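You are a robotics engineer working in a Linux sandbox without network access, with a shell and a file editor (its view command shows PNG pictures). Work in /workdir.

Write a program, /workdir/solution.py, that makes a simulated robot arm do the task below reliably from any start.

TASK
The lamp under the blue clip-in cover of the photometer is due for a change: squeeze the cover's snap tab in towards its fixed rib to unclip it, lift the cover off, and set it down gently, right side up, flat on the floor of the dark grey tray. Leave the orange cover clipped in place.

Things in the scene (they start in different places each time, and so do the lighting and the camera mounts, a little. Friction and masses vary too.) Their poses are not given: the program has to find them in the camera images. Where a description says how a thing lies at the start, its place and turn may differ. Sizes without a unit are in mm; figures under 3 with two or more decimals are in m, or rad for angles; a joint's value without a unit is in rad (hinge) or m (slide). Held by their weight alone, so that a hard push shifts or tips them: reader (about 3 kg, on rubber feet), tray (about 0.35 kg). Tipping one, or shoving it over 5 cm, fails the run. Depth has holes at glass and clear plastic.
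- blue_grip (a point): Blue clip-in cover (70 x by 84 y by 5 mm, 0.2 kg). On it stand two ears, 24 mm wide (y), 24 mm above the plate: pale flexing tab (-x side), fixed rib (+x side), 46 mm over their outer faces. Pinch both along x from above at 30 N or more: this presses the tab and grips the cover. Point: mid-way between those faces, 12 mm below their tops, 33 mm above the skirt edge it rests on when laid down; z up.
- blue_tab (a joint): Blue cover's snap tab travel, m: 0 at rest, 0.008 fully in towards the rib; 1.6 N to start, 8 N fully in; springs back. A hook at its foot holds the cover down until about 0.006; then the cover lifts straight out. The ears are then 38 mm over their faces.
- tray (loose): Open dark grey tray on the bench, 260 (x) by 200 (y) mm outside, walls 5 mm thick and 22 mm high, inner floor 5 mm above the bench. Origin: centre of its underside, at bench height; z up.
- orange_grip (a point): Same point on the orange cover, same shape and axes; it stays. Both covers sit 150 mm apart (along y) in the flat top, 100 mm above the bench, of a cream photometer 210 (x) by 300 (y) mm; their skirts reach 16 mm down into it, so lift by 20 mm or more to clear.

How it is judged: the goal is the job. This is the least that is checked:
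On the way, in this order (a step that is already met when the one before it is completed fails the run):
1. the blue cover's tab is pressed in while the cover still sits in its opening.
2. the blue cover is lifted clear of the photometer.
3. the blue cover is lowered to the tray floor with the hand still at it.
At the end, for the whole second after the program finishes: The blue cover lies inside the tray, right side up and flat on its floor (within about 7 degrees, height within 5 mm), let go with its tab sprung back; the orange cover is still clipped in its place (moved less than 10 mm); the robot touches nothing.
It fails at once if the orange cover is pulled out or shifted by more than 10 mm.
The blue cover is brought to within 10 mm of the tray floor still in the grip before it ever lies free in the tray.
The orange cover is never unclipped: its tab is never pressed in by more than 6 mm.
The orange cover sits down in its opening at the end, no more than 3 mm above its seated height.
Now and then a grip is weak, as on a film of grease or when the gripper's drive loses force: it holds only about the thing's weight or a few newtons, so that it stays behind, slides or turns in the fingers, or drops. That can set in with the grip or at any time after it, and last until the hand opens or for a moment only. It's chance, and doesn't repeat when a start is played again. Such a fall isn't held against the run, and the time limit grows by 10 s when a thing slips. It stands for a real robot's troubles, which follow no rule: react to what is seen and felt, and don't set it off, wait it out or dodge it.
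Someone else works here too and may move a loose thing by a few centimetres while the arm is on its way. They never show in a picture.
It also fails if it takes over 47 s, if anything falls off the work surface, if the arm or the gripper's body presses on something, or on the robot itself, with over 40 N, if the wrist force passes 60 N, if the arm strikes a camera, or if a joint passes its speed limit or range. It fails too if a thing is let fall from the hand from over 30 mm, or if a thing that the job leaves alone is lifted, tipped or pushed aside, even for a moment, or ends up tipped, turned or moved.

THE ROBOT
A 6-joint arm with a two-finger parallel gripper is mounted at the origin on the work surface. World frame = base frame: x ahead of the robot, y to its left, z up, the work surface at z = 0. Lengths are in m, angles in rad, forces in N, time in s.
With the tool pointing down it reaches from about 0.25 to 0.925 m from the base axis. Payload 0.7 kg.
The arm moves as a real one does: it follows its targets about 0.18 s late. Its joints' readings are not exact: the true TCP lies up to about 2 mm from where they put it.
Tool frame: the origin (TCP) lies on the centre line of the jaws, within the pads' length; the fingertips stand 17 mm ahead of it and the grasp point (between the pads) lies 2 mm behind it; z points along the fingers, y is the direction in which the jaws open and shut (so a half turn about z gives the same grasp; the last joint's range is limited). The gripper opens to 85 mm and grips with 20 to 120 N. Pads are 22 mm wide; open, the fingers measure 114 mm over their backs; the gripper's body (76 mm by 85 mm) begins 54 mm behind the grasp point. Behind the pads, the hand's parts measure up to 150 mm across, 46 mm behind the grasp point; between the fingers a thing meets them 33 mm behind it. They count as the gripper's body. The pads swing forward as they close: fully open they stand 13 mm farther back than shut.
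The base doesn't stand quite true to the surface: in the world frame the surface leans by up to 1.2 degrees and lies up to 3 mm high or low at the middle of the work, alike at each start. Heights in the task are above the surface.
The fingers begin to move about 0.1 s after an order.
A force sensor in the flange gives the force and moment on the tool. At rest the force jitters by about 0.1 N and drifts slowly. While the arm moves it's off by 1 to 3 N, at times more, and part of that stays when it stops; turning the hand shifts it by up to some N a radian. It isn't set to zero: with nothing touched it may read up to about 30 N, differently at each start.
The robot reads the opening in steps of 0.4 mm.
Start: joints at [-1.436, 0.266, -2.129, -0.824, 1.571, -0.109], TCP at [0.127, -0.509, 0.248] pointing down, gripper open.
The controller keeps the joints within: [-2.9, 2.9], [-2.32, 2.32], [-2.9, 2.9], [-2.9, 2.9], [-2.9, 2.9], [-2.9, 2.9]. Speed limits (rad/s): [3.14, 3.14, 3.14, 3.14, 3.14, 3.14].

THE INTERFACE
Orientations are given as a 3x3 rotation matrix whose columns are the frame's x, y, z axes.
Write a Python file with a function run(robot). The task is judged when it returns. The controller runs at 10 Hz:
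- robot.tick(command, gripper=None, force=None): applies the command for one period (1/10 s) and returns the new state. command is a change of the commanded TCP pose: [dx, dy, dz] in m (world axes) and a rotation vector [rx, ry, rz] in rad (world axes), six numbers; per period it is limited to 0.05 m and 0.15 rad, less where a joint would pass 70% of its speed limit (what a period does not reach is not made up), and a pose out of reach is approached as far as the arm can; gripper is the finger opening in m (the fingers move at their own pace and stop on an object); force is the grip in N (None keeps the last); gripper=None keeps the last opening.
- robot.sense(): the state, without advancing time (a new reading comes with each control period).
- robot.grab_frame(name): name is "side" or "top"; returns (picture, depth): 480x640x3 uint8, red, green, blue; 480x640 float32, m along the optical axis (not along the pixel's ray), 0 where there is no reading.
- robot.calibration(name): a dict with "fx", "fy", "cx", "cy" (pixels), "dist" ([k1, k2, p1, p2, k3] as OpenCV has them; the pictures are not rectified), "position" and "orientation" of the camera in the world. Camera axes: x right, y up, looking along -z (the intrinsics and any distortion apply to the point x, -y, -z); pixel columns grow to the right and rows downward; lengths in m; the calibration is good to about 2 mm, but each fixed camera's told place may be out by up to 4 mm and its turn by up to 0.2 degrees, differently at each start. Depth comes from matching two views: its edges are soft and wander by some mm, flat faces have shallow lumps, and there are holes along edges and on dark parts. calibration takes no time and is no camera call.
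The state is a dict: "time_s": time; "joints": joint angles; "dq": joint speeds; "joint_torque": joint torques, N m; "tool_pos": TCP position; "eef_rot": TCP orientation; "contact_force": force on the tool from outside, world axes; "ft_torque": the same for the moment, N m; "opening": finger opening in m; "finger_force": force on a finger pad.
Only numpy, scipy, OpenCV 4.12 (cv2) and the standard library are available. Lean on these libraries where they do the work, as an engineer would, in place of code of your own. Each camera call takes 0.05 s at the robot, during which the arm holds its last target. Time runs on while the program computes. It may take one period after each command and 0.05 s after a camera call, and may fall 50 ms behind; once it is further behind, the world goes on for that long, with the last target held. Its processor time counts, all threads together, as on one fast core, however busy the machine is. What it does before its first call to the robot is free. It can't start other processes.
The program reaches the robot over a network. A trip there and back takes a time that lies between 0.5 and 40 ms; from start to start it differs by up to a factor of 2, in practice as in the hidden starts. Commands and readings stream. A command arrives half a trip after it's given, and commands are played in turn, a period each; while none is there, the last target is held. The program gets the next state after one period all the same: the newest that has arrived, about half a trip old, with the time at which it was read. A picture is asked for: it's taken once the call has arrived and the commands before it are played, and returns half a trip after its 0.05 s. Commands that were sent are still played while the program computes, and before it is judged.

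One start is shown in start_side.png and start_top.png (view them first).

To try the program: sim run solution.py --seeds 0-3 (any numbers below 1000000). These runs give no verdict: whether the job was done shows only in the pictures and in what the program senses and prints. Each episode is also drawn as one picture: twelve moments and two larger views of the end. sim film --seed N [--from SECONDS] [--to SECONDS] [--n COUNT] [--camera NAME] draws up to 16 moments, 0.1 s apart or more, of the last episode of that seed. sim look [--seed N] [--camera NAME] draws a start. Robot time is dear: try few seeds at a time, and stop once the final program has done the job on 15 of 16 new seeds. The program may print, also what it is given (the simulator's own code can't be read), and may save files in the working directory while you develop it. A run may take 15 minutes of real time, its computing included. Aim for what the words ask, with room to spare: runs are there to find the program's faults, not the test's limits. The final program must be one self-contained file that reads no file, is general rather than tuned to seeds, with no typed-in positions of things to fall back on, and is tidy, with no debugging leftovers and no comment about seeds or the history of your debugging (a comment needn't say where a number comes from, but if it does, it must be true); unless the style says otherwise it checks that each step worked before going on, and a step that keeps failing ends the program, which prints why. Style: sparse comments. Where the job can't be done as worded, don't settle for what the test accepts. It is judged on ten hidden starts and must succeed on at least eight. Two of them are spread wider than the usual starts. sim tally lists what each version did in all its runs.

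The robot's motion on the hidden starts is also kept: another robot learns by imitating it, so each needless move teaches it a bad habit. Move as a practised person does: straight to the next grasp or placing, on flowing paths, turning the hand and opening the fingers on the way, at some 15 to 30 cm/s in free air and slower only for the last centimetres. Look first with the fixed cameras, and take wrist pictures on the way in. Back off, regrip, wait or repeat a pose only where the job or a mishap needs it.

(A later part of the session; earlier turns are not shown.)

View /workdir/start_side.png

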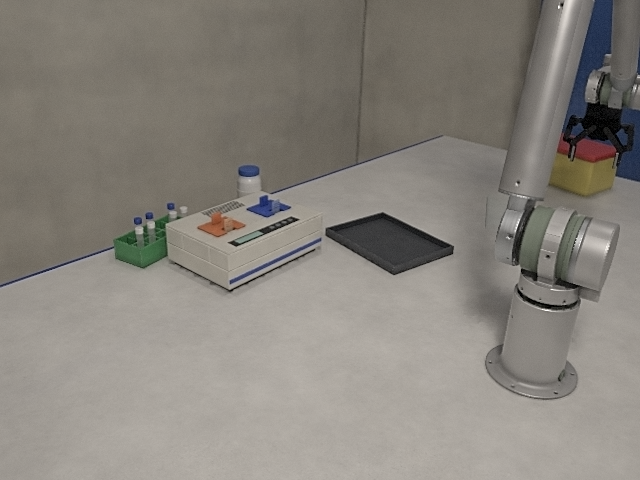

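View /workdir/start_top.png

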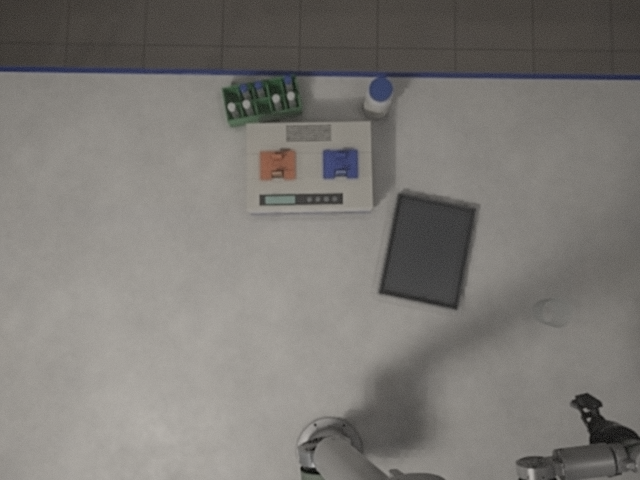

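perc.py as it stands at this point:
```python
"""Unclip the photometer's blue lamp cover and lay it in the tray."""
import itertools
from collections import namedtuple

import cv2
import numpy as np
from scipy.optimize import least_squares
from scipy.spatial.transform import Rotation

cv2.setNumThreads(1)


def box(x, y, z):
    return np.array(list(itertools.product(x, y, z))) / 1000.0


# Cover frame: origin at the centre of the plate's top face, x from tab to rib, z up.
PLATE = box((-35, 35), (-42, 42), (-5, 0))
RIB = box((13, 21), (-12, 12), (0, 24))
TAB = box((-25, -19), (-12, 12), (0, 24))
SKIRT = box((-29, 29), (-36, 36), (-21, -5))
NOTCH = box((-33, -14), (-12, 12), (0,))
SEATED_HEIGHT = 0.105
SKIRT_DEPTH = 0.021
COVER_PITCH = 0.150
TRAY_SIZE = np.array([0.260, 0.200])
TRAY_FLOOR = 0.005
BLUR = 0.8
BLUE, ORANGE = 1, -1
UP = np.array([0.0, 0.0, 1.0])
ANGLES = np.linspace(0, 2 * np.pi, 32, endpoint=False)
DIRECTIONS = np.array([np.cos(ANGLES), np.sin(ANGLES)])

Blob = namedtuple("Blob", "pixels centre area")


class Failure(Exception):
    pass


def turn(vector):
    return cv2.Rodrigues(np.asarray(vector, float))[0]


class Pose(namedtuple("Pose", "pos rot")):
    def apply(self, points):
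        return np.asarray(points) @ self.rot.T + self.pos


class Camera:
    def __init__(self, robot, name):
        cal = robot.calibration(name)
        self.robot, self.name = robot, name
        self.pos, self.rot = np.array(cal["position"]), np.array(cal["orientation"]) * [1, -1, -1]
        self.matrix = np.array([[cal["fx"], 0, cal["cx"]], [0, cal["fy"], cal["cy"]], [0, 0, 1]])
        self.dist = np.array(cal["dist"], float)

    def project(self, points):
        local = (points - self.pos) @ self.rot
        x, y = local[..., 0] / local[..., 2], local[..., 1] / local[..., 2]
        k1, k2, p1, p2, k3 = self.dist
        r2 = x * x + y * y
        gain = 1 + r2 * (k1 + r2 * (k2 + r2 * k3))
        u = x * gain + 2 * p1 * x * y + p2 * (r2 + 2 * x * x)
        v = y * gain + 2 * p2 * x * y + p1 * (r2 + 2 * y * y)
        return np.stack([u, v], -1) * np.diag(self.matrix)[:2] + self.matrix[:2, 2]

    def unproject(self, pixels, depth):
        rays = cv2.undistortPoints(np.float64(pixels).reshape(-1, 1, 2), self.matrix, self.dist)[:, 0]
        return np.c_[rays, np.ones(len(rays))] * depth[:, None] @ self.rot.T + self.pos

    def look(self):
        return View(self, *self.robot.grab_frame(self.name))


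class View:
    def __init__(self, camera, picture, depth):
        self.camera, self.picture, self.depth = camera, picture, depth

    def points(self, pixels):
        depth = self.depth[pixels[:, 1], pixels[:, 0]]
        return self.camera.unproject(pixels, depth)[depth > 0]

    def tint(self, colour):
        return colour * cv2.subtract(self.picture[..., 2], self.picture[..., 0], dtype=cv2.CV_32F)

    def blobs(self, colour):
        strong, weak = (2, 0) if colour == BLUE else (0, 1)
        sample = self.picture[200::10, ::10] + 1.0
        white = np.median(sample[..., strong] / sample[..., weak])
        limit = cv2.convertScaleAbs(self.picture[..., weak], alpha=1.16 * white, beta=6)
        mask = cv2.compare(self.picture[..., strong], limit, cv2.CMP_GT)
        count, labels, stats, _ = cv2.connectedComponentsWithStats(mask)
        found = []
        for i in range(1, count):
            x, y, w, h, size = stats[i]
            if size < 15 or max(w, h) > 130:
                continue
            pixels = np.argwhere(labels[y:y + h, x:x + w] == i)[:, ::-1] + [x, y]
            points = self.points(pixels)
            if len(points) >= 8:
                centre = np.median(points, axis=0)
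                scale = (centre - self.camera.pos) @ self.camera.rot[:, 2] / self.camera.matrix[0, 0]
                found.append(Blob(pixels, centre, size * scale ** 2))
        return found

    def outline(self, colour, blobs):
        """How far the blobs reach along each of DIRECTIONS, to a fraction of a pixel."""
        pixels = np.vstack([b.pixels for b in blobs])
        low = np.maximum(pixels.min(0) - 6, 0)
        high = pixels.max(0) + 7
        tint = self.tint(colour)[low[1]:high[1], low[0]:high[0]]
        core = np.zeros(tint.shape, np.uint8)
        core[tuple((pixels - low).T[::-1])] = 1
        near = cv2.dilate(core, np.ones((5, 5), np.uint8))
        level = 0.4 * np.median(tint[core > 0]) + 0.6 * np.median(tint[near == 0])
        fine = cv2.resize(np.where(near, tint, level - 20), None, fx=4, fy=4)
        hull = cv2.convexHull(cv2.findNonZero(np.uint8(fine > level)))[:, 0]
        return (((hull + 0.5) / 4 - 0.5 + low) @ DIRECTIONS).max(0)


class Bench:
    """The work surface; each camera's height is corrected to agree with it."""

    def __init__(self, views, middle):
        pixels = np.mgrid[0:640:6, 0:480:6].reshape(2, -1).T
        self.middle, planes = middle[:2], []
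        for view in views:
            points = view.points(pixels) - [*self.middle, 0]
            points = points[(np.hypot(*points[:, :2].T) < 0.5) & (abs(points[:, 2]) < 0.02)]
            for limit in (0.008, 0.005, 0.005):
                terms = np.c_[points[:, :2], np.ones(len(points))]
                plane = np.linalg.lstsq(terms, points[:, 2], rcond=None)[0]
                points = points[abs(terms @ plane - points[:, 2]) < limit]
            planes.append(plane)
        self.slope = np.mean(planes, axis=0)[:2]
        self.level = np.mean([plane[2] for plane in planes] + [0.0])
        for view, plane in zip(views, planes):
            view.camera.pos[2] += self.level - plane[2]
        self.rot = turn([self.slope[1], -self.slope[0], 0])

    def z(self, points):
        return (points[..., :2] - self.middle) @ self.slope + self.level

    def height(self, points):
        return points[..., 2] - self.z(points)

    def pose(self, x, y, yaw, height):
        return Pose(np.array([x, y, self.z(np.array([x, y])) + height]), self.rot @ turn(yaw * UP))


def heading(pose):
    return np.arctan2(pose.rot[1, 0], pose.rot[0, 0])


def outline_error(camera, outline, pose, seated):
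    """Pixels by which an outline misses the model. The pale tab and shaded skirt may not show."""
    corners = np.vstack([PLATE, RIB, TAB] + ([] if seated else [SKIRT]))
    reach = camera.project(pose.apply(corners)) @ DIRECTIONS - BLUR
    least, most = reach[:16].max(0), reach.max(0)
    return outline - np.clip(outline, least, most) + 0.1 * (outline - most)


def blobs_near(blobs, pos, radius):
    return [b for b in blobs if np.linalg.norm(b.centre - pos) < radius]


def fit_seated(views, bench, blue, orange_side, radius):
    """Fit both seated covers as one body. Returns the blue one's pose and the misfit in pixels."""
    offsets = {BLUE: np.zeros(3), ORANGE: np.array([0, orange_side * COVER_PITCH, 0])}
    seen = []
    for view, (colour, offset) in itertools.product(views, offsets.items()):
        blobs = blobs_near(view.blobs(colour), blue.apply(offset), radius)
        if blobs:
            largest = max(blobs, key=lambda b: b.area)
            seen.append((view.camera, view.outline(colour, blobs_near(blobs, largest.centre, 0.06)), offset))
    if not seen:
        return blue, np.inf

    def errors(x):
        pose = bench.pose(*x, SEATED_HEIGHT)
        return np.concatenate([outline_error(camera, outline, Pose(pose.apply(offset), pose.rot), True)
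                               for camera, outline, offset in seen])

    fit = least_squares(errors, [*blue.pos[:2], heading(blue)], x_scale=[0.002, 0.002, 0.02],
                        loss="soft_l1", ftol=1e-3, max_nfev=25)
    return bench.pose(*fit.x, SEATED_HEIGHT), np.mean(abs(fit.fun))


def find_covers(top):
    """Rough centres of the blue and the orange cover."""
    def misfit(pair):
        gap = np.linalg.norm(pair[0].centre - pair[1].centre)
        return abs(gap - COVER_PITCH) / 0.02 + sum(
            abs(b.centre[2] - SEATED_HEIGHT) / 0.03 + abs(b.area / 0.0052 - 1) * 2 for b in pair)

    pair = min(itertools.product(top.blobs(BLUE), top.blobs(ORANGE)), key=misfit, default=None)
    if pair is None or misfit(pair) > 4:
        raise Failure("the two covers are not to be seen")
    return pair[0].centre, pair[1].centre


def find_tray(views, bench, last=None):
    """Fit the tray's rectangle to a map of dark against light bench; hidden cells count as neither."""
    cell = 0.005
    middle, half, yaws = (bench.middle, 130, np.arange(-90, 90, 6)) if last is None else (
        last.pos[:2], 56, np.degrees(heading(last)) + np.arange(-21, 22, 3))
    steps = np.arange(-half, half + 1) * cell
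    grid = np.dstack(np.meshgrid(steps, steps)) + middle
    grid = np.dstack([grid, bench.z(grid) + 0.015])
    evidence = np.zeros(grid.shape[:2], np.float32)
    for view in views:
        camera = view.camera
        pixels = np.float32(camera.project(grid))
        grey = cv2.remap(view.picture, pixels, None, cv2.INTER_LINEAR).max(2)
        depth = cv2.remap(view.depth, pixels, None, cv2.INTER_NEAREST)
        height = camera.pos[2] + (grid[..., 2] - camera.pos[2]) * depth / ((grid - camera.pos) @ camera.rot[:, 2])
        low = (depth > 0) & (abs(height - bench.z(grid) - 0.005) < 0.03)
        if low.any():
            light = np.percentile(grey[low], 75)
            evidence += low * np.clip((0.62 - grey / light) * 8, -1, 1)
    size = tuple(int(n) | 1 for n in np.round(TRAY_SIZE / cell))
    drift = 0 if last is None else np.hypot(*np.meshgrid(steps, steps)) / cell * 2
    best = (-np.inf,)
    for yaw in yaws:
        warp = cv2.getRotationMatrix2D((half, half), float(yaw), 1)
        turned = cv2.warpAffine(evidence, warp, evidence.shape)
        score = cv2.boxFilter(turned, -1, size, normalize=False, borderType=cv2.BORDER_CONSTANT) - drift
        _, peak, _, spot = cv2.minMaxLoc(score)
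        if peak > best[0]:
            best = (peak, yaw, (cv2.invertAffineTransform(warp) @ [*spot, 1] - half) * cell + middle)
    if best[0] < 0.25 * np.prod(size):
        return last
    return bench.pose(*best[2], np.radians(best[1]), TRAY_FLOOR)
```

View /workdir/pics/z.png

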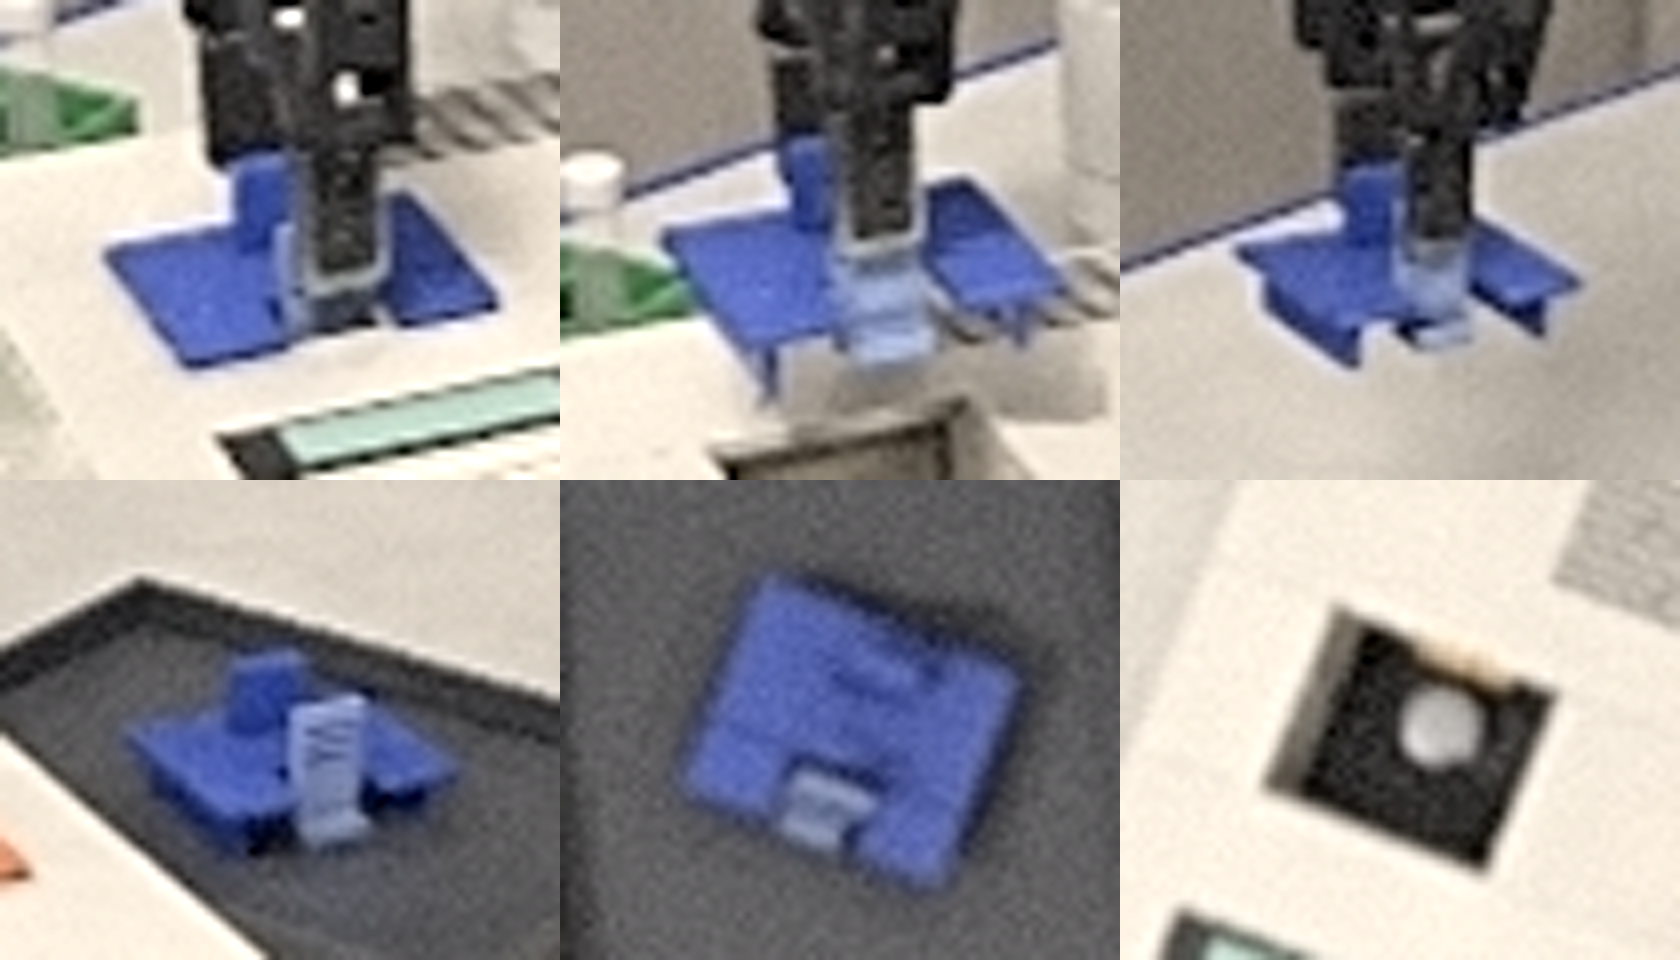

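```bash
cd /workdir; cat > solution.py <<'E'
"""Unclip the photometer's blue lamp cover and lay it in the tray."""
import itertools
from collections import deque, namedtuple

import cv2
import numpy as np
from scipy.optimize import least_squares
from scipy.spatial.transform import Rotation

cv2.setNumThreads(1)


def box(x, y, z):
    return np.array(list(itertools.product(x, y, z))) / 1000.0


# Cover frame: origin at the centre of the plate's top face, x from tab to rib, z up.
PLATE = box((-35, 35), (-42, 42), (-5, 0))
RIB = box((13, 21), (-12, 12), (0, 24))
TAB = box((-25, -19), (-12, 12), (0, 24))
SKIRT = box((-28, 28), (-34, 34), (-21,))
NOTCH = box((-30, -26, -22, -18, -14), (-7, 0, 7), (0,))
SKIRT_DEPTH = 0.021
COVER_AREA = 0.0052
COVER_PITCH = 0.150
READER_HEIGHT = 0.100
READER_SIZE = np.array([0.210, 0.300])
SEATED_HEIGHT = READER_HEIGHT + 0.005
TRAY_SIZE = np.array([0.260, 0.200])
TRAY_FLOOR = 0.005

# TCP in the cover frame. Pinching shifts the ears' middle towards the rib and swings the pads forward.
OPEN_TCP = np.array([0.0, 0.0, 0.020])
PINCHED_TCP = np.array([0.002, 0.0, 0.0215])
HAND_IN_COVER = np.array([[0.0, -1, 0], [-1, 0, 0], [0, 0, -1]])
OPEN, PINCHED, EMPTY, SQUEEZE = 0.070, 0.039, 0.032, 0.026
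GRIP_FORCE = 40.0

PERIOD = 0.1
SPEED, ACCELERATION, TURN_RATE = 0.28, 0.6, 1.1
ATTEMPTS = 5

BLUE, ORANGE = 1, -1
EDGE_BLUR = 0.8  # pixels
UP = np.array([0.0, 0.0, 1.0])
ANGLES = np.linspace(0, 2 * np.pi, 32, endpoint=False)
DIRECTIONS = np.array([np.cos(ANGLES), np.sin(ANGLES)])

Blob = namedtuple("Blob", "pixels centre area")


class Failure(Exception):
    """The job cannot go on."""


class Mishap(Exception):
    """The cover has to be found and picked up again."""


def turn(vector):
    return cv2.Rodrigues(np.asarray(vector, float))[0]


def turn_between(start, end):
    return Rotation.from_matrix(end @ start.T).as_rotvec()


def unit(vector):
    return vector / max(np.linalg.norm(vector), 1e-9)


def beyond(value, low, high):
    return value - np.clip(value, low, high)


class Pose(namedtuple("Pose", "pos rot")):
    def apply(self, points):
        return np.asarray(points) @ self.rot.T + self.pos

    def local(self, points):
        return (points - self.pos) @ self.rot

    @property
    def yaw(self):
        return np.arctan2(self.rot[1, 0], self.rot[0, 0])


# ---- Seeing ----

class Camera:
    def __init__(self, robot, name):
        cal = robot.calibration(name)
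        self.robot, self.name = robot, name
        self.pos, self.rot = np.array(cal["position"]), np.array(cal["orientation"]) * [1, -1, -1]
        self.matrix = np.array([[cal["fx"], 0, cal["cx"]], [0, cal["fy"], cal["cy"]], [0, 0, 1]])
        self.dist = np.array(cal["dist"], float)
        self.blue_clutter = np.zeros((480, 640), np.uint8)

    def project(self, points):
        # Not cv2.projectPoints: its Jacobian makes it slow on whole maps.
        local = (points - self.pos) @ self.rot
        x, y = local[..., 0] / local[..., 2], local[..., 1] / local[..., 2]
        k1, k2, p1, p2, k3 = self.dist
        r2 = x * x + y * y
        gain = 1 + r2 * (k1 + r2 * (k2 + r2 * k3))
        u = x * gain + 2 * p1 * x * y + p2 * (r2 + 2 * x * x)
        v = y * gain + 2 * p2 * x * y + p1 * (r2 + 2 * y * y)
        return np.stack([u, v], -1) * np.diag(self.matrix)[:2] + self.matrix[:2, 2]

    def unproject(self, pixels, depth):
        rays = cv2.undistortPoints(np.float64(pixels).reshape(-1, 1, 2), self.matrix, self.dist)[:, 0]
        return np.c_[rays, np.ones(len(rays))] * depth[:, None] @ self.rot.T + self.pos

    def look(self):
        return View(self, *self.robot.grab_frame(self.name))


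class View:
    def __init__(self, camera, picture, depth):
        self.camera, self.picture, self.depth = camera, picture, depth

    def points(self, pixels):
        depth = self.depth[pixels[:, 1], pixels[:, 0]]
        return self.camera.unproject(pixels, depth)[depth > 0]

    def tint(self, colour):
        return colour * cv2.subtract(self.picture[..., 2], self.picture[..., 0], dtype=cv2.CV_32F)

    def mask(self, colour):
        strong, weak = (2, 0) if colour == BLUE else (0, 1)
        sample = self.picture[200::10, ::10] + 1.0
        white = np.median(sample[..., strong] / sample[..., weak])
        limit = cv2.convertScaleAbs(self.picture[..., weak], alpha=1.16 * white, beta=6)
        mask = cv2.compare(self.picture[..., strong], limit, cv2.CMP_GT)
        return mask & ~self.camera.blue_clutter if colour == BLUE else mask

    def blobs(self, colour):
        count, labels, stats, _ = cv2.connectedComponentsWithStats(self.mask(colour))
        found = []
        for i in range(1, count):
            x, y, w, h, size = stats[i]
            if size < 15 or max(w, h) > 130:
                continue
            pixels = np.argwhere(labels[y:y + h, x:x + w] == i)[:, ::-1] + [x, y]
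            points = self.points(pixels)
            if len(points) >= 8:
                centre = np.median(points, axis=0)
                scale = (centre - self.camera.pos) @ self.camera.rot[:, 2] / self.camera.matrix[0, 0]
                found.append(Blob(pixels, centre, size * scale ** 2))
        return found

    def cover_pixels(self, colour, near, radius):
        """The largest blob near a point, with the pieces that the tab splits off it."""
        blobs = [b for b in self.blobs(colour) if np.linalg.norm(b.centre - near) < radius]
        if not blobs:
            return None
        largest = max(blobs, key=lambda b: b.area)
        return np.vstack([b.pixels for b in blobs if np.linalg.norm(b.centre - largest.centre) < 0.065])

    def outline(self, colour, near, radius):
        """How far a cover reaches along each of DIRECTIONS, to a fraction of a pixel; None if unseen."""
        pixels = self.cover_pixels(colour, near, radius)
        if pixels is None:
            return None
        low, high = np.maximum(pixels.min(0) - 6, 0), pixels.max(0) + 7
        tint = self.tint(colour)[low[1]:high[1], low[0]:high[0]]
        core = np.zeros(tint.shape, np.uint8)
        core[tuple((pixels - low).T[::-1])] = 1
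        fringe = cv2.dilate(core, np.ones((5, 5), np.uint8))
        level = 0.4 * np.median(tint[core > 0]) + 0.6 * np.median(tint[fringe == 0])
        fine = cv2.resize(np.where(fringe, tint, level - 20), None, fx=4, fy=4)
        inside = cv2.findNonZero(np.uint8(fine > level))
        if inside is None:
            return None
        return (((cv2.convexHull(inside)[:, 0] + 0.5) / 4 - 0.5 + low) @ DIRECTIONS).max(0)

    def note_clutter(self, cover):
        """From now on, ignore whatever is blue in this view apart from the cover."""
        clutter = cv2.dilate(self.mask(BLUE), np.ones((3, 3), np.uint8))
        around = self.camera.project(cover.apply(box((-55, 55), (-60, 60), (-5, 28))))
        self.camera.blue_clutter = cv2.fillConvexPoly(clutter, cv2.convexHull(np.int32(around)), 0)


class Bench:
    """The work surface. Each camera's height is corrected to agree with it."""

    def __init__(self, views, middle):
        pixels = np.mgrid[0:640:6, 0:480:6].reshape(2, -1).T
        self.middle, planes = middle[:2], []
        for view in views:
            points = view.points(pixels) - [*self.middle, 0]
            points = points[(np.hypot(*points[:, :2].T) < 0.5) & (abs(points[:, 2]) < 0.02)]
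            for limit in (0.008, 0.005, 0.005):
                terms = np.c_[points[:, :2], np.ones(len(points))]
                plane = np.linalg.lstsq(terms, points[:, 2], rcond=None)[0]
                points = points[abs(terms @ plane - points[:, 2]) < limit]
            planes.append(plane)
        self.slope = np.mean(planes, axis=0)[:2]
        # The nominal z = 0 is about as good as either camera.
        self.level = np.mean([plane[2] for plane in planes] + [0.0])
        self.rot = turn([self.slope[1], -self.slope[0], 0])
        for view, plane in zip(views, planes):
            view.camera.pos[2] += self.level - plane[2]

    def z(self, points):
        return (points[..., :2] - self.middle) @ self.slope + self.level

    def height(self, points):
        return points[..., 2] - self.z(points)

    def pose(self, x, y, yaw, height):
        return Pose(np.array([x, y, self.z(np.array([x, y])) + height]), self.rot @ turn(yaw * UP))


def outline_error(camera, outline, pose, seated):
    """Pixels by which an outline misses the model. The pale tab and the shaded skirt need not show."""
    corners = np.vstack([PLATE, RIB, TAB] + ([] if seated else [SKIRT]))
    reach = camera.project(pose.apply(corners)) @ DIRECTIONS - EDGE_BLUR
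    least, most = reach[:len(PLATE) + len(RIB)].max(0), reach.max(0)
    return beyond(outline, least, most) + 0.1 * (outline - most)


def face_notch(top, pose):
    """Turn the pose half round if need be, so that its tab lies where the plate is notched."""
    tint = top.tint(BLUE)

    def blueness(candidate):
        pixels = np.float32(top.camera.project(candidate.apply(NOTCH)))
        return cv2.remap(tint, pixels[None], None, cv2.INTER_LINEAR).mean()

    return min(pose, Pose(pose.pos, pose.rot * [-1, -1, 1]), key=blueness)


def find_covers(top):
    """Rough centres of the blue and the orange cover."""
    def misfit(pair):
        gap = np.linalg.norm(pair[0].centre - pair[1].centre)
        return abs(gap - COVER_PITCH) / 0.02 + sum(
            abs(b.centre[2] - SEATED_HEIGHT) / 0.03 + 2 * abs(b.area / COVER_AREA - 1) for b in pair)

    pair = min(itertools.product(top.blobs(BLUE), top.blobs(ORANGE)), key=misfit, default=None)
    if pair is None or misfit(pair) > 4:
        raise Failure("the two covers are not to be seen")
    return pair[0].centre, pair[1].centre


def fit_seated(view, bench, guess, to_orange):
    """Fit both seated covers as one body. Returns the blue one's pose, or None if the fit is poor."""
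    seen = [(view.outline(colour, guess.apply(offset), 0.08), offset)
            for colour, offset in ((BLUE, np.zeros(3)), (ORANGE, to_orange))]
    if any(outline is None for outline, _ in seen):
        return None

    def errors(x):
        pose = bench.pose(*x, SEATED_HEIGHT)
        return np.concatenate([outline_error(view.camera, outline, Pose(pose.apply(offset), pose.rot), True)
                               for outline, offset in seen])

    fit = least_squares(errors, [*guess.pos[:2], guess.yaw], x_scale=[0.002, 0.002, 0.02],
                        loss="soft_l1", ftol=1e-3, max_nfev=25)
    return bench.pose(*fit.x, SEATED_HEIGHT) if np.mean(abs(fit.fun)) < 1.0 else None


def fit_loose(top, side, near):
    """Full pose of the blue cover wherever it lies, from its outlines and the top view's depth."""
    pixels = top.cover_pixels(BLUE, near, 0.35)
    points = [] if pixels is None else top.points(pixels)
    if len(points) < 200:
        raise Failure("the blue cover is not to be seen")
    centre = np.median(points, axis=0)
    points = points[::len(points) // 100]
    seen = [(view.camera, view.outline(BLUE, centre, 0.06)) for view in (top, side)]
    seen = [(camera, outline) for camera, outline in seen if outline is not None]

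    def fit_from(rot):
        def errors(x):
            pose = Pose(x[:3], turn(x[3:]) @ rot)
            misses = [outline_error(camera, outline, pose, False) for camera, outline in seen]
            # Falling short of the model is no great fault in the side view, where things hide the cover.
            misses[1:] = [np.where(m < -1, -np.sqrt(1 + np.log(np.maximum(-m, 1))), m) for m in misses[1:]]
            return np.concatenate([*misses, pose.local(points)[:, 2] / 0.012, 2 * x[3:5]])

        fit = least_squares(errors, [*centre, 0, 0, 0], x_scale=[0.002] * 3 + [0.05] * 3,
                            loss="soft_l1", ftol=3e-3, max_nfev=20)
        return fit.cost, Pose(fit.x[:3], turn(fit.x[3:]) @ rot)

    upright = [turn(yaw * UP) for yaw in np.arange(8) * np.pi / 4]
    cost, pose = min(map(fit_from, upright), key=lambda fit: fit[0])
    flipped = min(fit_from(rot * [1, -1, -1])[0] for rot in upright[::2])
    if flipped < 0.7 * cost or pose.rot[2, 2] < np.cos(np.radians(50)):
        raise Failure("the blue cover has overturned, and its ears cannot be reached")
    return face_notch(top, pose)


def find_tray(top, bench, last=None):
    """Fit the tray to a map of dark against light bench; hidden cells count as neither."""
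    cell = 0.005
    if last is None:
        middle, half, yaws = bench.middle, 140, np.arange(-90, 90, 6)
    else:
        middle, half, yaws = last.pos[:2], 56, np.degrees(last.yaw) + np.arange(-21, 22, 3)
    steps = np.arange(-half, half + 1) * cell
    offsets = np.dstack(np.meshgrid(steps, steps))
    grid = np.dstack([offsets + middle, bench.z(offsets + middle) + 0.015])
    camera = top.camera
    pixels = np.float32(camera.project(grid))
    bright = cv2.remap(top.picture, pixels, None, cv2.INTER_LINEAR).max(2)
    depth = cv2.remap(top.depth, pixels, None, cv2.INTER_NEAREST)
    low = abs(depth - (grid - camera.pos) @ camera.rot[:, 2] - 0.01) < 0.03
    if not low.any():
        return last
    evidence = np.float32(low * np.clip(8 * (0.62 - bright / np.percentile(bright[low], 75)), -1, 1))
    size = tuple(int(n) | 1 for n in np.round(TRAY_SIZE / cell))
    drift = 0 if last is None else 2 * np.linalg.norm(offsets, axis=2) / cell

    def best_at(yaw):
        warp = cv2.getRotationMatrix2D((half, half), float(yaw), 1)
        turned = cv2.warpAffine(evidence, warp, evidence.shape)
        score = cv2.boxFilter(turned, -1, size, normalize=False, borderType=cv2.BORDER_CONSTANT) - drift
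        _, peak, _, spot = cv2.minMaxLoc(score)
        return peak, yaw, (cv2.invertAffineTransform(warp) @ [*spot, 1] - half) * cell + middle

    peak, yaw, centre = max(map(best_at, yaws), key=lambda fit: fit[0])
    return bench.pose(*centre, np.radians(yaw), TRAY_FLOOR) if peak > 0.25 * np.prod(size) else last


# ---- Moving ----

def bend(start, corner, end):
    t = np.linspace(0, 1, 40)[:, None]
    return (1 - t) ** 2 * start + 2 * t * (1 - t) * corner + t ** 2 * end


def swoop(start, above, goal):
    """Over to a point above the goal, keeping off the base, and round into a straight descent."""
    middle = (start + above) / 2
    middle[:2] *= max(1, 0.36 / np.hypot(*middle[:2]))
    lead_in = above + unit(middle - above) * min(0.12, 0.8 * np.linalg.norm(middle - above))
    entry = goal + unit(above - goal) * min(0.03, 0.7 * np.linalg.norm(above - goal))
    return np.vstack([bend(start, middle, lead_in), bend(lead_in, above, entry), goal])


def climb(start, axis, height, towards):
    """Straight out along an axis, then round towards a point."""
    top = start + axis * height
    return np.vstack([start, bend(start + axis * min(0.03, 0.6 * height), top,
                                  top + unit(towards - top) * min(0.04, 0.4 * np.linalg.norm(towards - top)))])


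class Arm:
    def __init__(self, robot):
        self.robot = robot
        self.state = robot.sense()
        self.pos, self.rot = np.array(self.state["tool_pos"]), np.array(self.state["eef_rot"])
        self.forces = deque([self.state["contact_force"]], maxlen=10)

    @property
    def tcp(self):
        return self.state["tool_pos"]

    @property
    def force(self):
        return self.state["contact_force"]

    @property
    def opening(self):
        return self.state["opening"]

    def usual_force(self, count=10):
        return np.median(list(self.forces)[-count:], axis=0)

    def step(self, pos=None, rot=None, opening=None):
        pos, rot = self.pos if pos is None else pos, self.rot if rot is None else rot
        command = np.r_[pos - self.pos, turn_between(self.rot, rot)]
        self.state = self.robot.tick(command, gripper=opening, force=GRIP_FORCE)
        self.pos, self.rot = pos, rot
        self.forces.append(self.force)

    def plan(self, path, rot=None, slow_start=(), slow_end=(), turn_after=0.0):
        """A pose and the distance left for each period. Slow zones are (length, speed) pairs."""
        along = np.r_[0, np.cumsum(np.linalg.norm(np.diff(path, axis=0), axis=1))]
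        length = max(along[-1], 1e-4)
        s, ds = np.linspace(0, length, int(length / 0.002) + 4, retstep=True)
        points = np.column_stack([np.interp(s, along, column) for column in path.T])
        swing = np.zeros(3) if rot is None else turn_between(self.rot, rot)
        share = np.clip((s - turn_after) / max(length - turn_after - 0.04, 0.5 * (length - turn_after), 1e-4), 0, 1)
        share = share ** 2 * (3 - 2 * share)

        curvature = np.linalg.norm(np.gradient(np.gradient(points, ds, axis=0), ds, axis=0), axis=1)
        speed = np.minimum(SPEED, np.sqrt(ACCELERATION / (curvature + 1e-6)))
        speed = np.minimum(speed, TURN_RATE / (np.linalg.norm(swing) * np.gradient(share, ds) + 1e-6))
        for distance, zones in ((s, slow_start), (length - s, slow_end)):
            for extent, limit in zones:
                speed = np.where(distance <= extent, np.minimum(speed, limit), speed)
        speed[[0, -1]] = 0
        speed = np.sqrt((speed ** 2 + 2 * ACCELERATION * abs(s[:, None] - s)).min(1))

        times = np.r_[0, np.cumsum(2 * ds / (speed[1:] + speed[:-1]))]
        ticks = np.linspace(0, times[-1], int(np.ceil(times[-1] / PERIOD)) + 1)[1:]
        return [(np.array([np.interp(at, s, column) for column in points.T]),
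                 turn(swing * np.interp(at, s, share)) @ self.rot, length - at)
                for at in np.interp(ticks, times, s)]

    def move(self, path, rot=None, opening=None):
        for pos, rot, _ in self.plan(path, rot):
            self.step(pos, rot, opening)

    def settle(self):
        for _ in range(4):
            if np.linalg.norm(self.tcp - self.pos) > 0.004:
                self.step()

    def open(self):
        for _ in range(10):
            self.step(opening=OPEN)
            if self.opening > 0.052:
                return
        raise Failure("the fingers do not open")

    def hand_for(self, cover):
        """Of the two equal grasps, the nearer one that the last joint can reach."""
        base_swing = np.arctan2(cover.pos[1], cover.pos[0]) - np.arctan2(self.tcp[1], self.tcp[0])

        def cost(rot):
            swing = turn_between(self.rot, rot)
            last_joint = self.state["joints"][5] + base_swing - swing[2]
            return np.linalg.norm(swing) + 20 * max(0, abs(last_joint) - 2.5)

        rot = cover.rot @ HAND_IN_COVER
        return min(rot, rot * [-1, -1, 1], key=cost)


# ---- The job ----

class Job:
    def __init__(self, robot):
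        self.arm = Arm(robot)
        self.top, self.side = Camera(robot, "top"), Camera(robot, "side")
        top, side = self.top.look(), self.side.look()
        blue, orange = find_covers(top)
        self.bench = Bench((top, side), blue)
        gap = orange - blue
        guess = face_notch(top, self.bench.pose(*blue[:2], np.arctan2(-gap[0], gap[1]), SEATED_HEIGHT))
        self.to_orange = np.array([0, np.sign(gap @ guess.rot[:, 1]) * COVER_PITCH, 0])
        by_top, by_side = (fit_seated(view, self.bench, guess, self.to_orange) for view in (top, side))
        if by_top is None:
            raise Failure("the covers do not look as they should")
        self.seat = by_top
        if by_side is not None:
            # Average the cameras' mounting errors, and shift both to agree on the result.
            self.seat = Pose(0.65 * by_top.pos + 0.35 * by_side.pos, by_top.rot)
            self.top.pos += self.seat.pos - by_top.pos
            self.side.pos += self.seat.pos - by_side.pos
        self.cover = self.seat
        for view in (top, side):
            view.note_clutter(self.seat)
        self.tray = find_tray(top, self.bench)
        if self.tray is None:
            raise Failure("the tray is not to be seen")

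    def run(self):
        for _ in range(ATTEMPTS):
            try:
                self.reach()
                self.pinch()
                as_expected = self.carry()
            except Mishap as mishap:
                print(f"{self.arm.state['time_s']:.1f} s: {mishap}")
                self.withdraw()
                self.find_again()
                continue
            self.withdraw()
            if as_expected and self.seen_in_place():
                return
            self.survey()
            if self.lies_in_tray():
                return
            print("the cover does not lie flat in the tray")
        raise Failure(f"the cover is not in the tray after {ATTEMPTS} attempts")

    def reach(self, recheck=True):
        arm, cover = self.arm, self.cover
        goal, axis = cover.apply(OPEN_TCP), cover.rot[:, 2]
        rise = np.clip((arm.pos - goal) @ axis, 0.04, max(0.095, 0.19 - self.bench.height(goal)))
        path = swoop(arm.pos, goal + axis * rise, goal)
        recheck = recheck and cover is self.seat and np.linalg.norm(arm.pos - goal) > 0.1
        for pos, rot, left in arm.plan(path, arm.hand_for(cover), slow_end=[(0.015, 0.05)]):
            arm.step(pos, rot, OPEN)
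            self.expect_free_air()
            if recheck and left < 0.085:
                recheck = False
                seat = fit_seated(self.side.look(), self.bench, self.seat, self.to_orange)
                if seat is not None and np.linalg.norm(seat.pos - self.seat.pos) > 0.005:
                    self.cover = self.seat = seat
                    return self.reach(recheck=False)
        # A look at the tray fills the time in which the arm catches up.
        self.tray = find_tray(self.top.look(), self.bench, self.tray)
        arm.step(opening=0.060)
        self.expect_free_air()

    def expect_free_air(self):
        if np.linalg.norm(self.arm.force - self.arm.usual_force()) > 10:
            self.arm.step(self.arm.tcp)
            raise Mishap("the hand met something on its way to the cover")

    def pinch(self):
        """Squeeze the ears, giving way so as not to push the photometer."""
        arm, rot = self.arm, self.cover.rot
        self.unloaded = arm.usual_force(3)
        ramp = np.linspace(0.055, 0.040, 5)
        shift = rot @ (PINCHED_TCP - OPEN_TCP) / len(ramp)
        for _ in range(3):
            for opening in ramp:
                arm.step(arm.pos + shift + self.give(rot, tab_force=8), opening=opening)
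            for _ in range(8):
                give = self.give(rot)
                arm.step(arm.pos + give, opening=SQUEEZE)
                firm = EMPTY < arm.opening < PINCHED and arm.state["finger_force"] > 0.7 * GRIP_FORCE
                if firm and abs(give @ rot[:, 0]) < 0.0005 or arm.opening < EMPTY:
                    break
            if firm:
                return
            if not EMPTY < arm.opening < 0.050:
                raise Mishap("the fingers missed the ears")
            print("the grip is too weak to press the tab in")
            arm.open()
            shift = np.zeros(3)
        raise Mishap("the tab does not go in")

    def give(self, rot, tab_force=0.0, vertical=True):
        """A small move away from whatever presses on the hand."""
        force = (self.arm.force - self.unloaded) @ rot
        excess = beyond(force, [-2 - tab_force, -3, -np.inf], [2, 3, 8 if vertical else np.inf])
        return rot @ np.clip(0.00014 * excess, -0.002, 0.002)

    def carry_level(self):
        """Height of the TCP that clears what lies on the way, even if the cover has slid in the fingers."""
        way = self.seat.local(np.linspace(self.arm.pos, self.tray.pos, 30))
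        obstacle = 0.022
        if (abs(way - self.to_orange / 2)[:, :2] < READER_SIZE / 2 + 0.06).all(1).any():
            obstacle = READER_HEIGHT
        if np.hypot(*(way - self.to_orange)[:, :2].T).min() < 0.10:
            obstacle = SEATED_HEIGHT + 0.024
        return self.bench.z(self.arm.pos) + obstacle + SKIRT_DEPTH + PINCHED_TCP[2] + 0.032

    def resting_pose(self):
        x_axis = self.cover.rot[:, 0]
        return self.bench.pose(*self.tray.pos[:2], np.arctan2(x_axis[1], x_axis[0]), TRAY_FLOOR + SKIRT_DEPTH)

    def carry(self):
        """Lift the cover out and lower it until it touches. True if it did so at the height of the floor."""
        arm, source = self.arm, self.cover
        axis, start = source.rot[:, 2], arm.pos
        hold = source.local(start)[2]
        rest = self.resting_pose()
        hand = rest.rot @ source.rot.T @ arm.rot
        height = max(self.carry_level() - start[2], 0.035) / axis[2]
        level = start[2] + height * axis[2]
        overshoot = 0.010
        slow_end = [(overshoot + 0.003, 0.013), (overshoot + 0.018, 0.04)]

        def way_down(origin):
            goal = rest.apply([0, 0, hold - overshoot])
            return swoop(origin, np.r_[goal[:2], min(level, origin[2])], goal)

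        up = climb(start, axis, height, np.r_[rest.pos[:2], level])
        plan = deque(arm.plan(np.vstack([up, way_down(up[-1])]), hand, [(0.018, 0.05)], slow_end, 0.03))
        give, lifted, rechecked, free = np.zeros(3), False, False, None
        while plan:
            pos, rot, left = plan.popleft()
            arm.step(pos + give, rot)
            if arm.opening < EMPTY:
                raise Mishap("the cover slipped out of the fingers")
            lifted = lifted or (arm.tcp - start) @ axis > 0.020
            if not lifted:
                if (arm.force - self.unloaded) @ axis < -14:
                    arm.step(start + give)
                    raise Mishap("the cover does not come out")
                give = give + self.give(source.rot, vertical=False)
                continue
            self.cover = Pose(arm.tcp - axis * hold, source.rot)
            gap = rest.local(arm.tcp)[2] - hold
            if not rechecked and left < 0.13:
                rechecked = True
                tray = find_tray(self.top.look(), self.bench, self.tray)
                if np.linalg.norm(tray.pos - self.tray.pos) > 0.02:
                    self.tray, give = tray, np.zeros(3)
                    rest = self.resting_pose()
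                    plan = deque(arm.plan(way_down(arm.pos), hand, slow_end=slow_end))
            if free is None and left < 0.05:
                free = arm.usual_force()
            if free is not None and self.touches(free, gap):
                self.cover = rest
                return abs(gap) < 0.007
            if np.linalg.norm(arm.force - arm.usual_force()) > 25:
                raise Failure("the cover is blocked on its way to the tray")
        arm.settle()
        self.cover = rest
        return False

    def touches(self, free, gap):
        arm = self.arm
        if arm.force[2] - free[2] < (3.5 if gap < 0.004 else 6):
            return False
        if gap < 0.004:
            arm.step(np.r_[arm.pos[:2], arm.tcp[2] - 0.001])
            return True
        # So early a touch must last before it is believed.
        pressed = np.r_[arm.pos[:2], arm.tcp[2] - 0.003]
        for _ in range(3):
            arm.step(pressed)
        return arm.force[2] - free[2] > 4

    def withdraw(self):
        arm = self.arm
        if arm.opening > EMPTY:
            arm.open()
        rise = 0.085 - (arm.pos - self.cover.pos) @ -arm.rot[:, 2]
        if arm.opening < EMPTY:
            rise = 0.085 - (arm.pos[2] - self.seat.pos[2]) if np.hypot(*(arm.pos - self.seat.pos)[:2]) < 0.03 else 0
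        if rise > 0.015:
            arm.move(np.array([arm.pos, arm.pos - arm.rot[:, 2] * rise]), opening=OPEN)
        arm.step(opening=OPEN)

    def seen_in_place(self):
        """Whether the cover shows, and nothing of it far outside the place where it was put."""
        for camera in (self.side, self.top):
            outline = camera.look().outline(BLUE, self.cover.pos, 0.1)
            if outline is not None:
                return outline_error(camera, outline, self.cover, False).max() < 8
        return False

    def find_again(self):
        outline = self.side.look().outline(BLUE, self.seat.pos, 0.05)
        if outline is not None and np.mean(abs(outline_error(self.side, outline, self.seat, True))) < 1.0:
            self.cover = self.seat
        else:
            self.survey()

    def survey(self):
        """Swing the arm out of the top camera's way and find the blue cover."""
        arm, bench = self.arm, self.bench
        near = np.r_[self.cover.pos[:2], 0.06]
        swing = np.copysign(0.22 / np.hypot(*near[:2]), near[1])
        aside = turn(swing * UP) @ np.r_[near[:2], 0.25]
        upright = turn(np.cross(arm.rot[:, 2], -UP)) @ arm.rot
        arm.move(bend(arm.pos, np.r_[arm.pos[:2], max(0.25, arm.pos[2])], aside), turn(swing * UP) @ upright, OPEN)
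        arm.settle()
        top = self.top.look()
        self.tray = find_tray(top, bench, self.tray)
        self.cover = cover = fit_loose(top, self.side.look(), near)
        if cover.rot[:, 2] @ bench.rot[:, 2] > np.cos(np.radians(7)):
            floor = TRAY_FLOOR if self.over_tray(0) else 0
            for height in (floor + SKIRT_DEPTH, SEATED_HEIGHT, READER_HEIGHT + SKIRT_DEPTH):
                if abs(bench.height(cover.pos) - height) < 0.006:
                    self.cover = bench.pose(*cover.pos[:2], cover.yaw, height)

    def over_tray(self, margin):
        corners = self.tray.local(self.cover.apply(SKIRT))
        return (abs(corners[:, :2]) < TRAY_SIZE / 2 - margin).all()

    def lies_in_tray(self):
        return self.over_tray(0.005) and abs(self.tray.local(self.cover.apply(SKIRT))[:, 2]).max() < 0.008


def run(robot):
    try:
        Job(robot).run()
        print("The blue cover lies in the tray.")
    except Failure as failure:
        print(f"Stopped: {failure}.")
E
cat > mk.py <<'E'
import sys
tail='''

import pickle,os,time
_run=run
DROP=%s
class Spy:
    def __init__(s,r): s.r=r;s.log=[];s.frames=[];s.ev=[];s.drop=0;s.t0=None
    def sense(s): return s.r.sense()
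    def calibration(s,n): return s.r.calibration(n)
    def grab_frame(s,n):
        f=s.r.grab_frame(n);s.frames.append((len(s.log),n,f));return f
    def tick(s,c,gripper=None,force=None):
        if DROP is not None: gripper=DROP(s,gripper)
        st=s.r.tick(c,gripper=gripper,force=force);s.log.append((c,gripper,st));return st
def run(robot):
    spy=Spy(robot);J=[]
    for name in('reach','pinch','carry','withdraw','survey','find_again','seen_in_place'):
        def wrap(f,name=name):
            def g(self,*a,**k):
                J[:]=[self];spy.job=self;spy.ev.append((name,len(spy.log)));spy.phase=name;r='exc'
                try: r=f(self,*a,**k);return r
                finally:
                    if name!='withdraw': print(name,r,'t%%.1f'%%self.arm.state['time_s'],'cover',(self.cover.pos*1e3).round(),'yaw %%.0f tilt %%.0f'%%(np.degrees(self.cover.yaw),np.degrees(np.arccos(self.cover.rot[2,2]))),'tray',(self.tray.pos[:2]*1e3).round(),'tcp',(self.cover.local(self.arm.tcp)*1e3).round(1),'q6 %%.2f'%%self.arm.state['joints'][5])
            return g
        setattr(Job,name,wrap(getattr(Job,name)))
    try: _run(spy)
    finally:
        j=J[0];tag='%%d_%%d'%%(round(j.seat.pos[0]*1e3),round(j.seat.pos[1]*1e3));print('log',tag)
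        pickle.dump(dict(log=spy.log,frames=spy.frames,ev=spy.ev,seat=tuple(j.seat),cams={c.name:(c.pos,c.blue_clutter,robot.calibration(c.name)) for c in(j.top,j.side)}),open('/workdir/logs/%%s.pkl'%%tag,'wb'))
'''
pre=open(sys.argv[1]).read() if len(sys.argv)>1 else ''
open('dev.py','w').write(open('solution.py').read()+pre+tail%('drop' if pre else 'None'))
E
cat > show.py <<'E'
import pickle,sys,numpy as np
d=pickle.load(open(f'logs/{sys.argv[1]}.pkl','rb'));p,R=d['seat'];ev={i:n for n,i in d['ev']};fr={i:n for i,n,_ in d['frames']}
a,b=(float(x) for x in sys.argv[2:4]) if len(sys.argv)>2 else (0,99)
f0=d['log'][[i for n,i in d['ev'] if n=='pinch'][0]-1][2]['contact_force']
np.set_printoptions(suppress=True,precision=1,floatmode='fixed')
for i,(c,g,s) in enumerate(d['log']):
    if a<=s['time_s']<=b: print('%.2f'%s['time_s'],'v%3.0f'%(np.linalg.norm(c[:3])*1e4),(s['tool_pos']-p)@R*1e3,(s['contact_force']-f0)@R,g and round(g*1e3),'%.1f %.1f'%(s['opening']*1e3,s['finger_force']),ev.get(i,''),fr.get(i,''))
E
mkdir -p logs; python mk.py; sim run dev.py --seeds 1-4
```

```text
seed 1: ran (10.88 s)
  peaks (forces smoothed over 0.04 s; joint_speed as a share of its limit): {'wrist_N': 19.13, 'joint_speed': 0.2}
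  printed:
    reach None t2.8 cover [ 406. -258.  104.] yaw 9 tilt 0 tray [601. 249.] tcp [ 0.1 -0.3 22.6] q6 0.73
    pinch None t3.8 cover [ 406. -258.  104.] yaw 9 tilt 0 tray [601. 249.] tcp [ 4.4  0.1 22.3] q6 0.73
    carry True t8.4 cover [601. 249.  26.] yaw 9 tilt 0 tray [601. 249.] tcp [ 3.7 -0.1 21.6] q6 1.71
    seen_in_place True t9.5 cover [601. 249.  26.] yaw 9 tilt 0 tray [601. 249.] tcp [ 2.1  0.1 80.4] q6 1.71
    The blue cover lies in the tray.
    log 406_-258
seed 2: ran (11.17 s)
  peaks (forces smoothed over 0.04 s; joint_speed as a share of its limit): {'wrist_N': 9.12, 'joint_speed': 0.25}; upsets: ['tray was moved 19 mm at 6.4 s']
  printed:
    reach None t4.1 cover [516. 126. 107.] yaw 4 tilt 0 tray [ 626. -143.] tcp [ 0.2 -0.4 22.5] q6 1.62
    pinch None t4.8 cover [516. 126. 107.] yaw 4 tilt 0 tray [ 626. -143.] tcp [ 1.4 -0.2 21.6] q6 1.62
    carry True t8.7 cover [ 644. -156.   27.] yaw 4 tilt 0 tray [ 644. -156.] tcp [ 0.8 -0.6 20.4] q6 1.17
    seen_in_place True t9.8 cover [ 644. -156.   27.] yaw 4 tilt 0 tray [ 644. -156.] tcp [-0.9  0.2 80.1] q6 1.17
    The blue cover lies in the tray.
    log 516_126
seed 3: ran (10.1 s)
  peaks (forces smoothed over 0.04 s; joint_speed as a share of its limit): {'wrist_N': 12.32, 'joint_speed': 0.25}; upsets: ['tray was moved 25 mm at 3.5 s']
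  printed:
    reach None t3.6 cover [546. -69. 106.] yaw -3 tilt 0 tray [543. 224.] tcp [ 0.3 -0.4 22.6] q6 1.39
    pinch None t4.3 cover [546. -69. 106.] yaw -3 tilt 0 tray [543. 224.] tcp [ 1.6 -0.3 21.7] q6 1.39
    carry True t7.6 cover [543. 224.  27.] yaw -3 tilt 0 tray [543. 224.] tcp [ 1.1  0.1 22.4] q6 1.91
    seen_in_place True t8.7 cover [543. 224.  27.] yaw -3 tilt 0 tray [543. 224.] tcp [-1.7 -0.8 79.2] q6 1.91
    The blue cover lies in the tray.
    log 546_-69
seed 4: ran (11.37 s)
  peaks (forces smoothed over 0.04 s; joint_speed as a share of its limit): {'wrist_N': 13.89, 'joint_speed': 0.26}
  printed:
    reach None t4.4 cover [676. 115. 102.] yaw -9 tilt 0 tray [ 541. -263.] tcp [ 0.5 -0.3 22.4] q6 1.81
    pinch None t5.1 cover [676. 115. 102.] yaw -9 tilt 0 tray [ 541. -263.] tcp [ 2.   0.2 22.3] q6 1.81
    carry True t8.9 cover [ 541. -263.   23.] yaw -9 tilt 0 tray [ 541. -263.] tcp [ 4.1 -0.7 21.1] q6 1.19
    seen_in_place True t10.0 cover [ 541. -263.   23.] yaw -9 tilt 0 tray [ 541. -263.] tcp [ 1.8  0.1 79.8] q6 1.19
    The blue cover lies in the tray.
    log 676_115
seed 1 drawn, picture: /workdir/pics/film_13_1.png
seed 2 drawn, picture: /workdir/pics/film_13_2.png
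seed 3 drawn, picture: /workdir/pics/film_13_3.png
seed 4 drawn, picture: /workdir/pics/film_13_4.png
4 run
```

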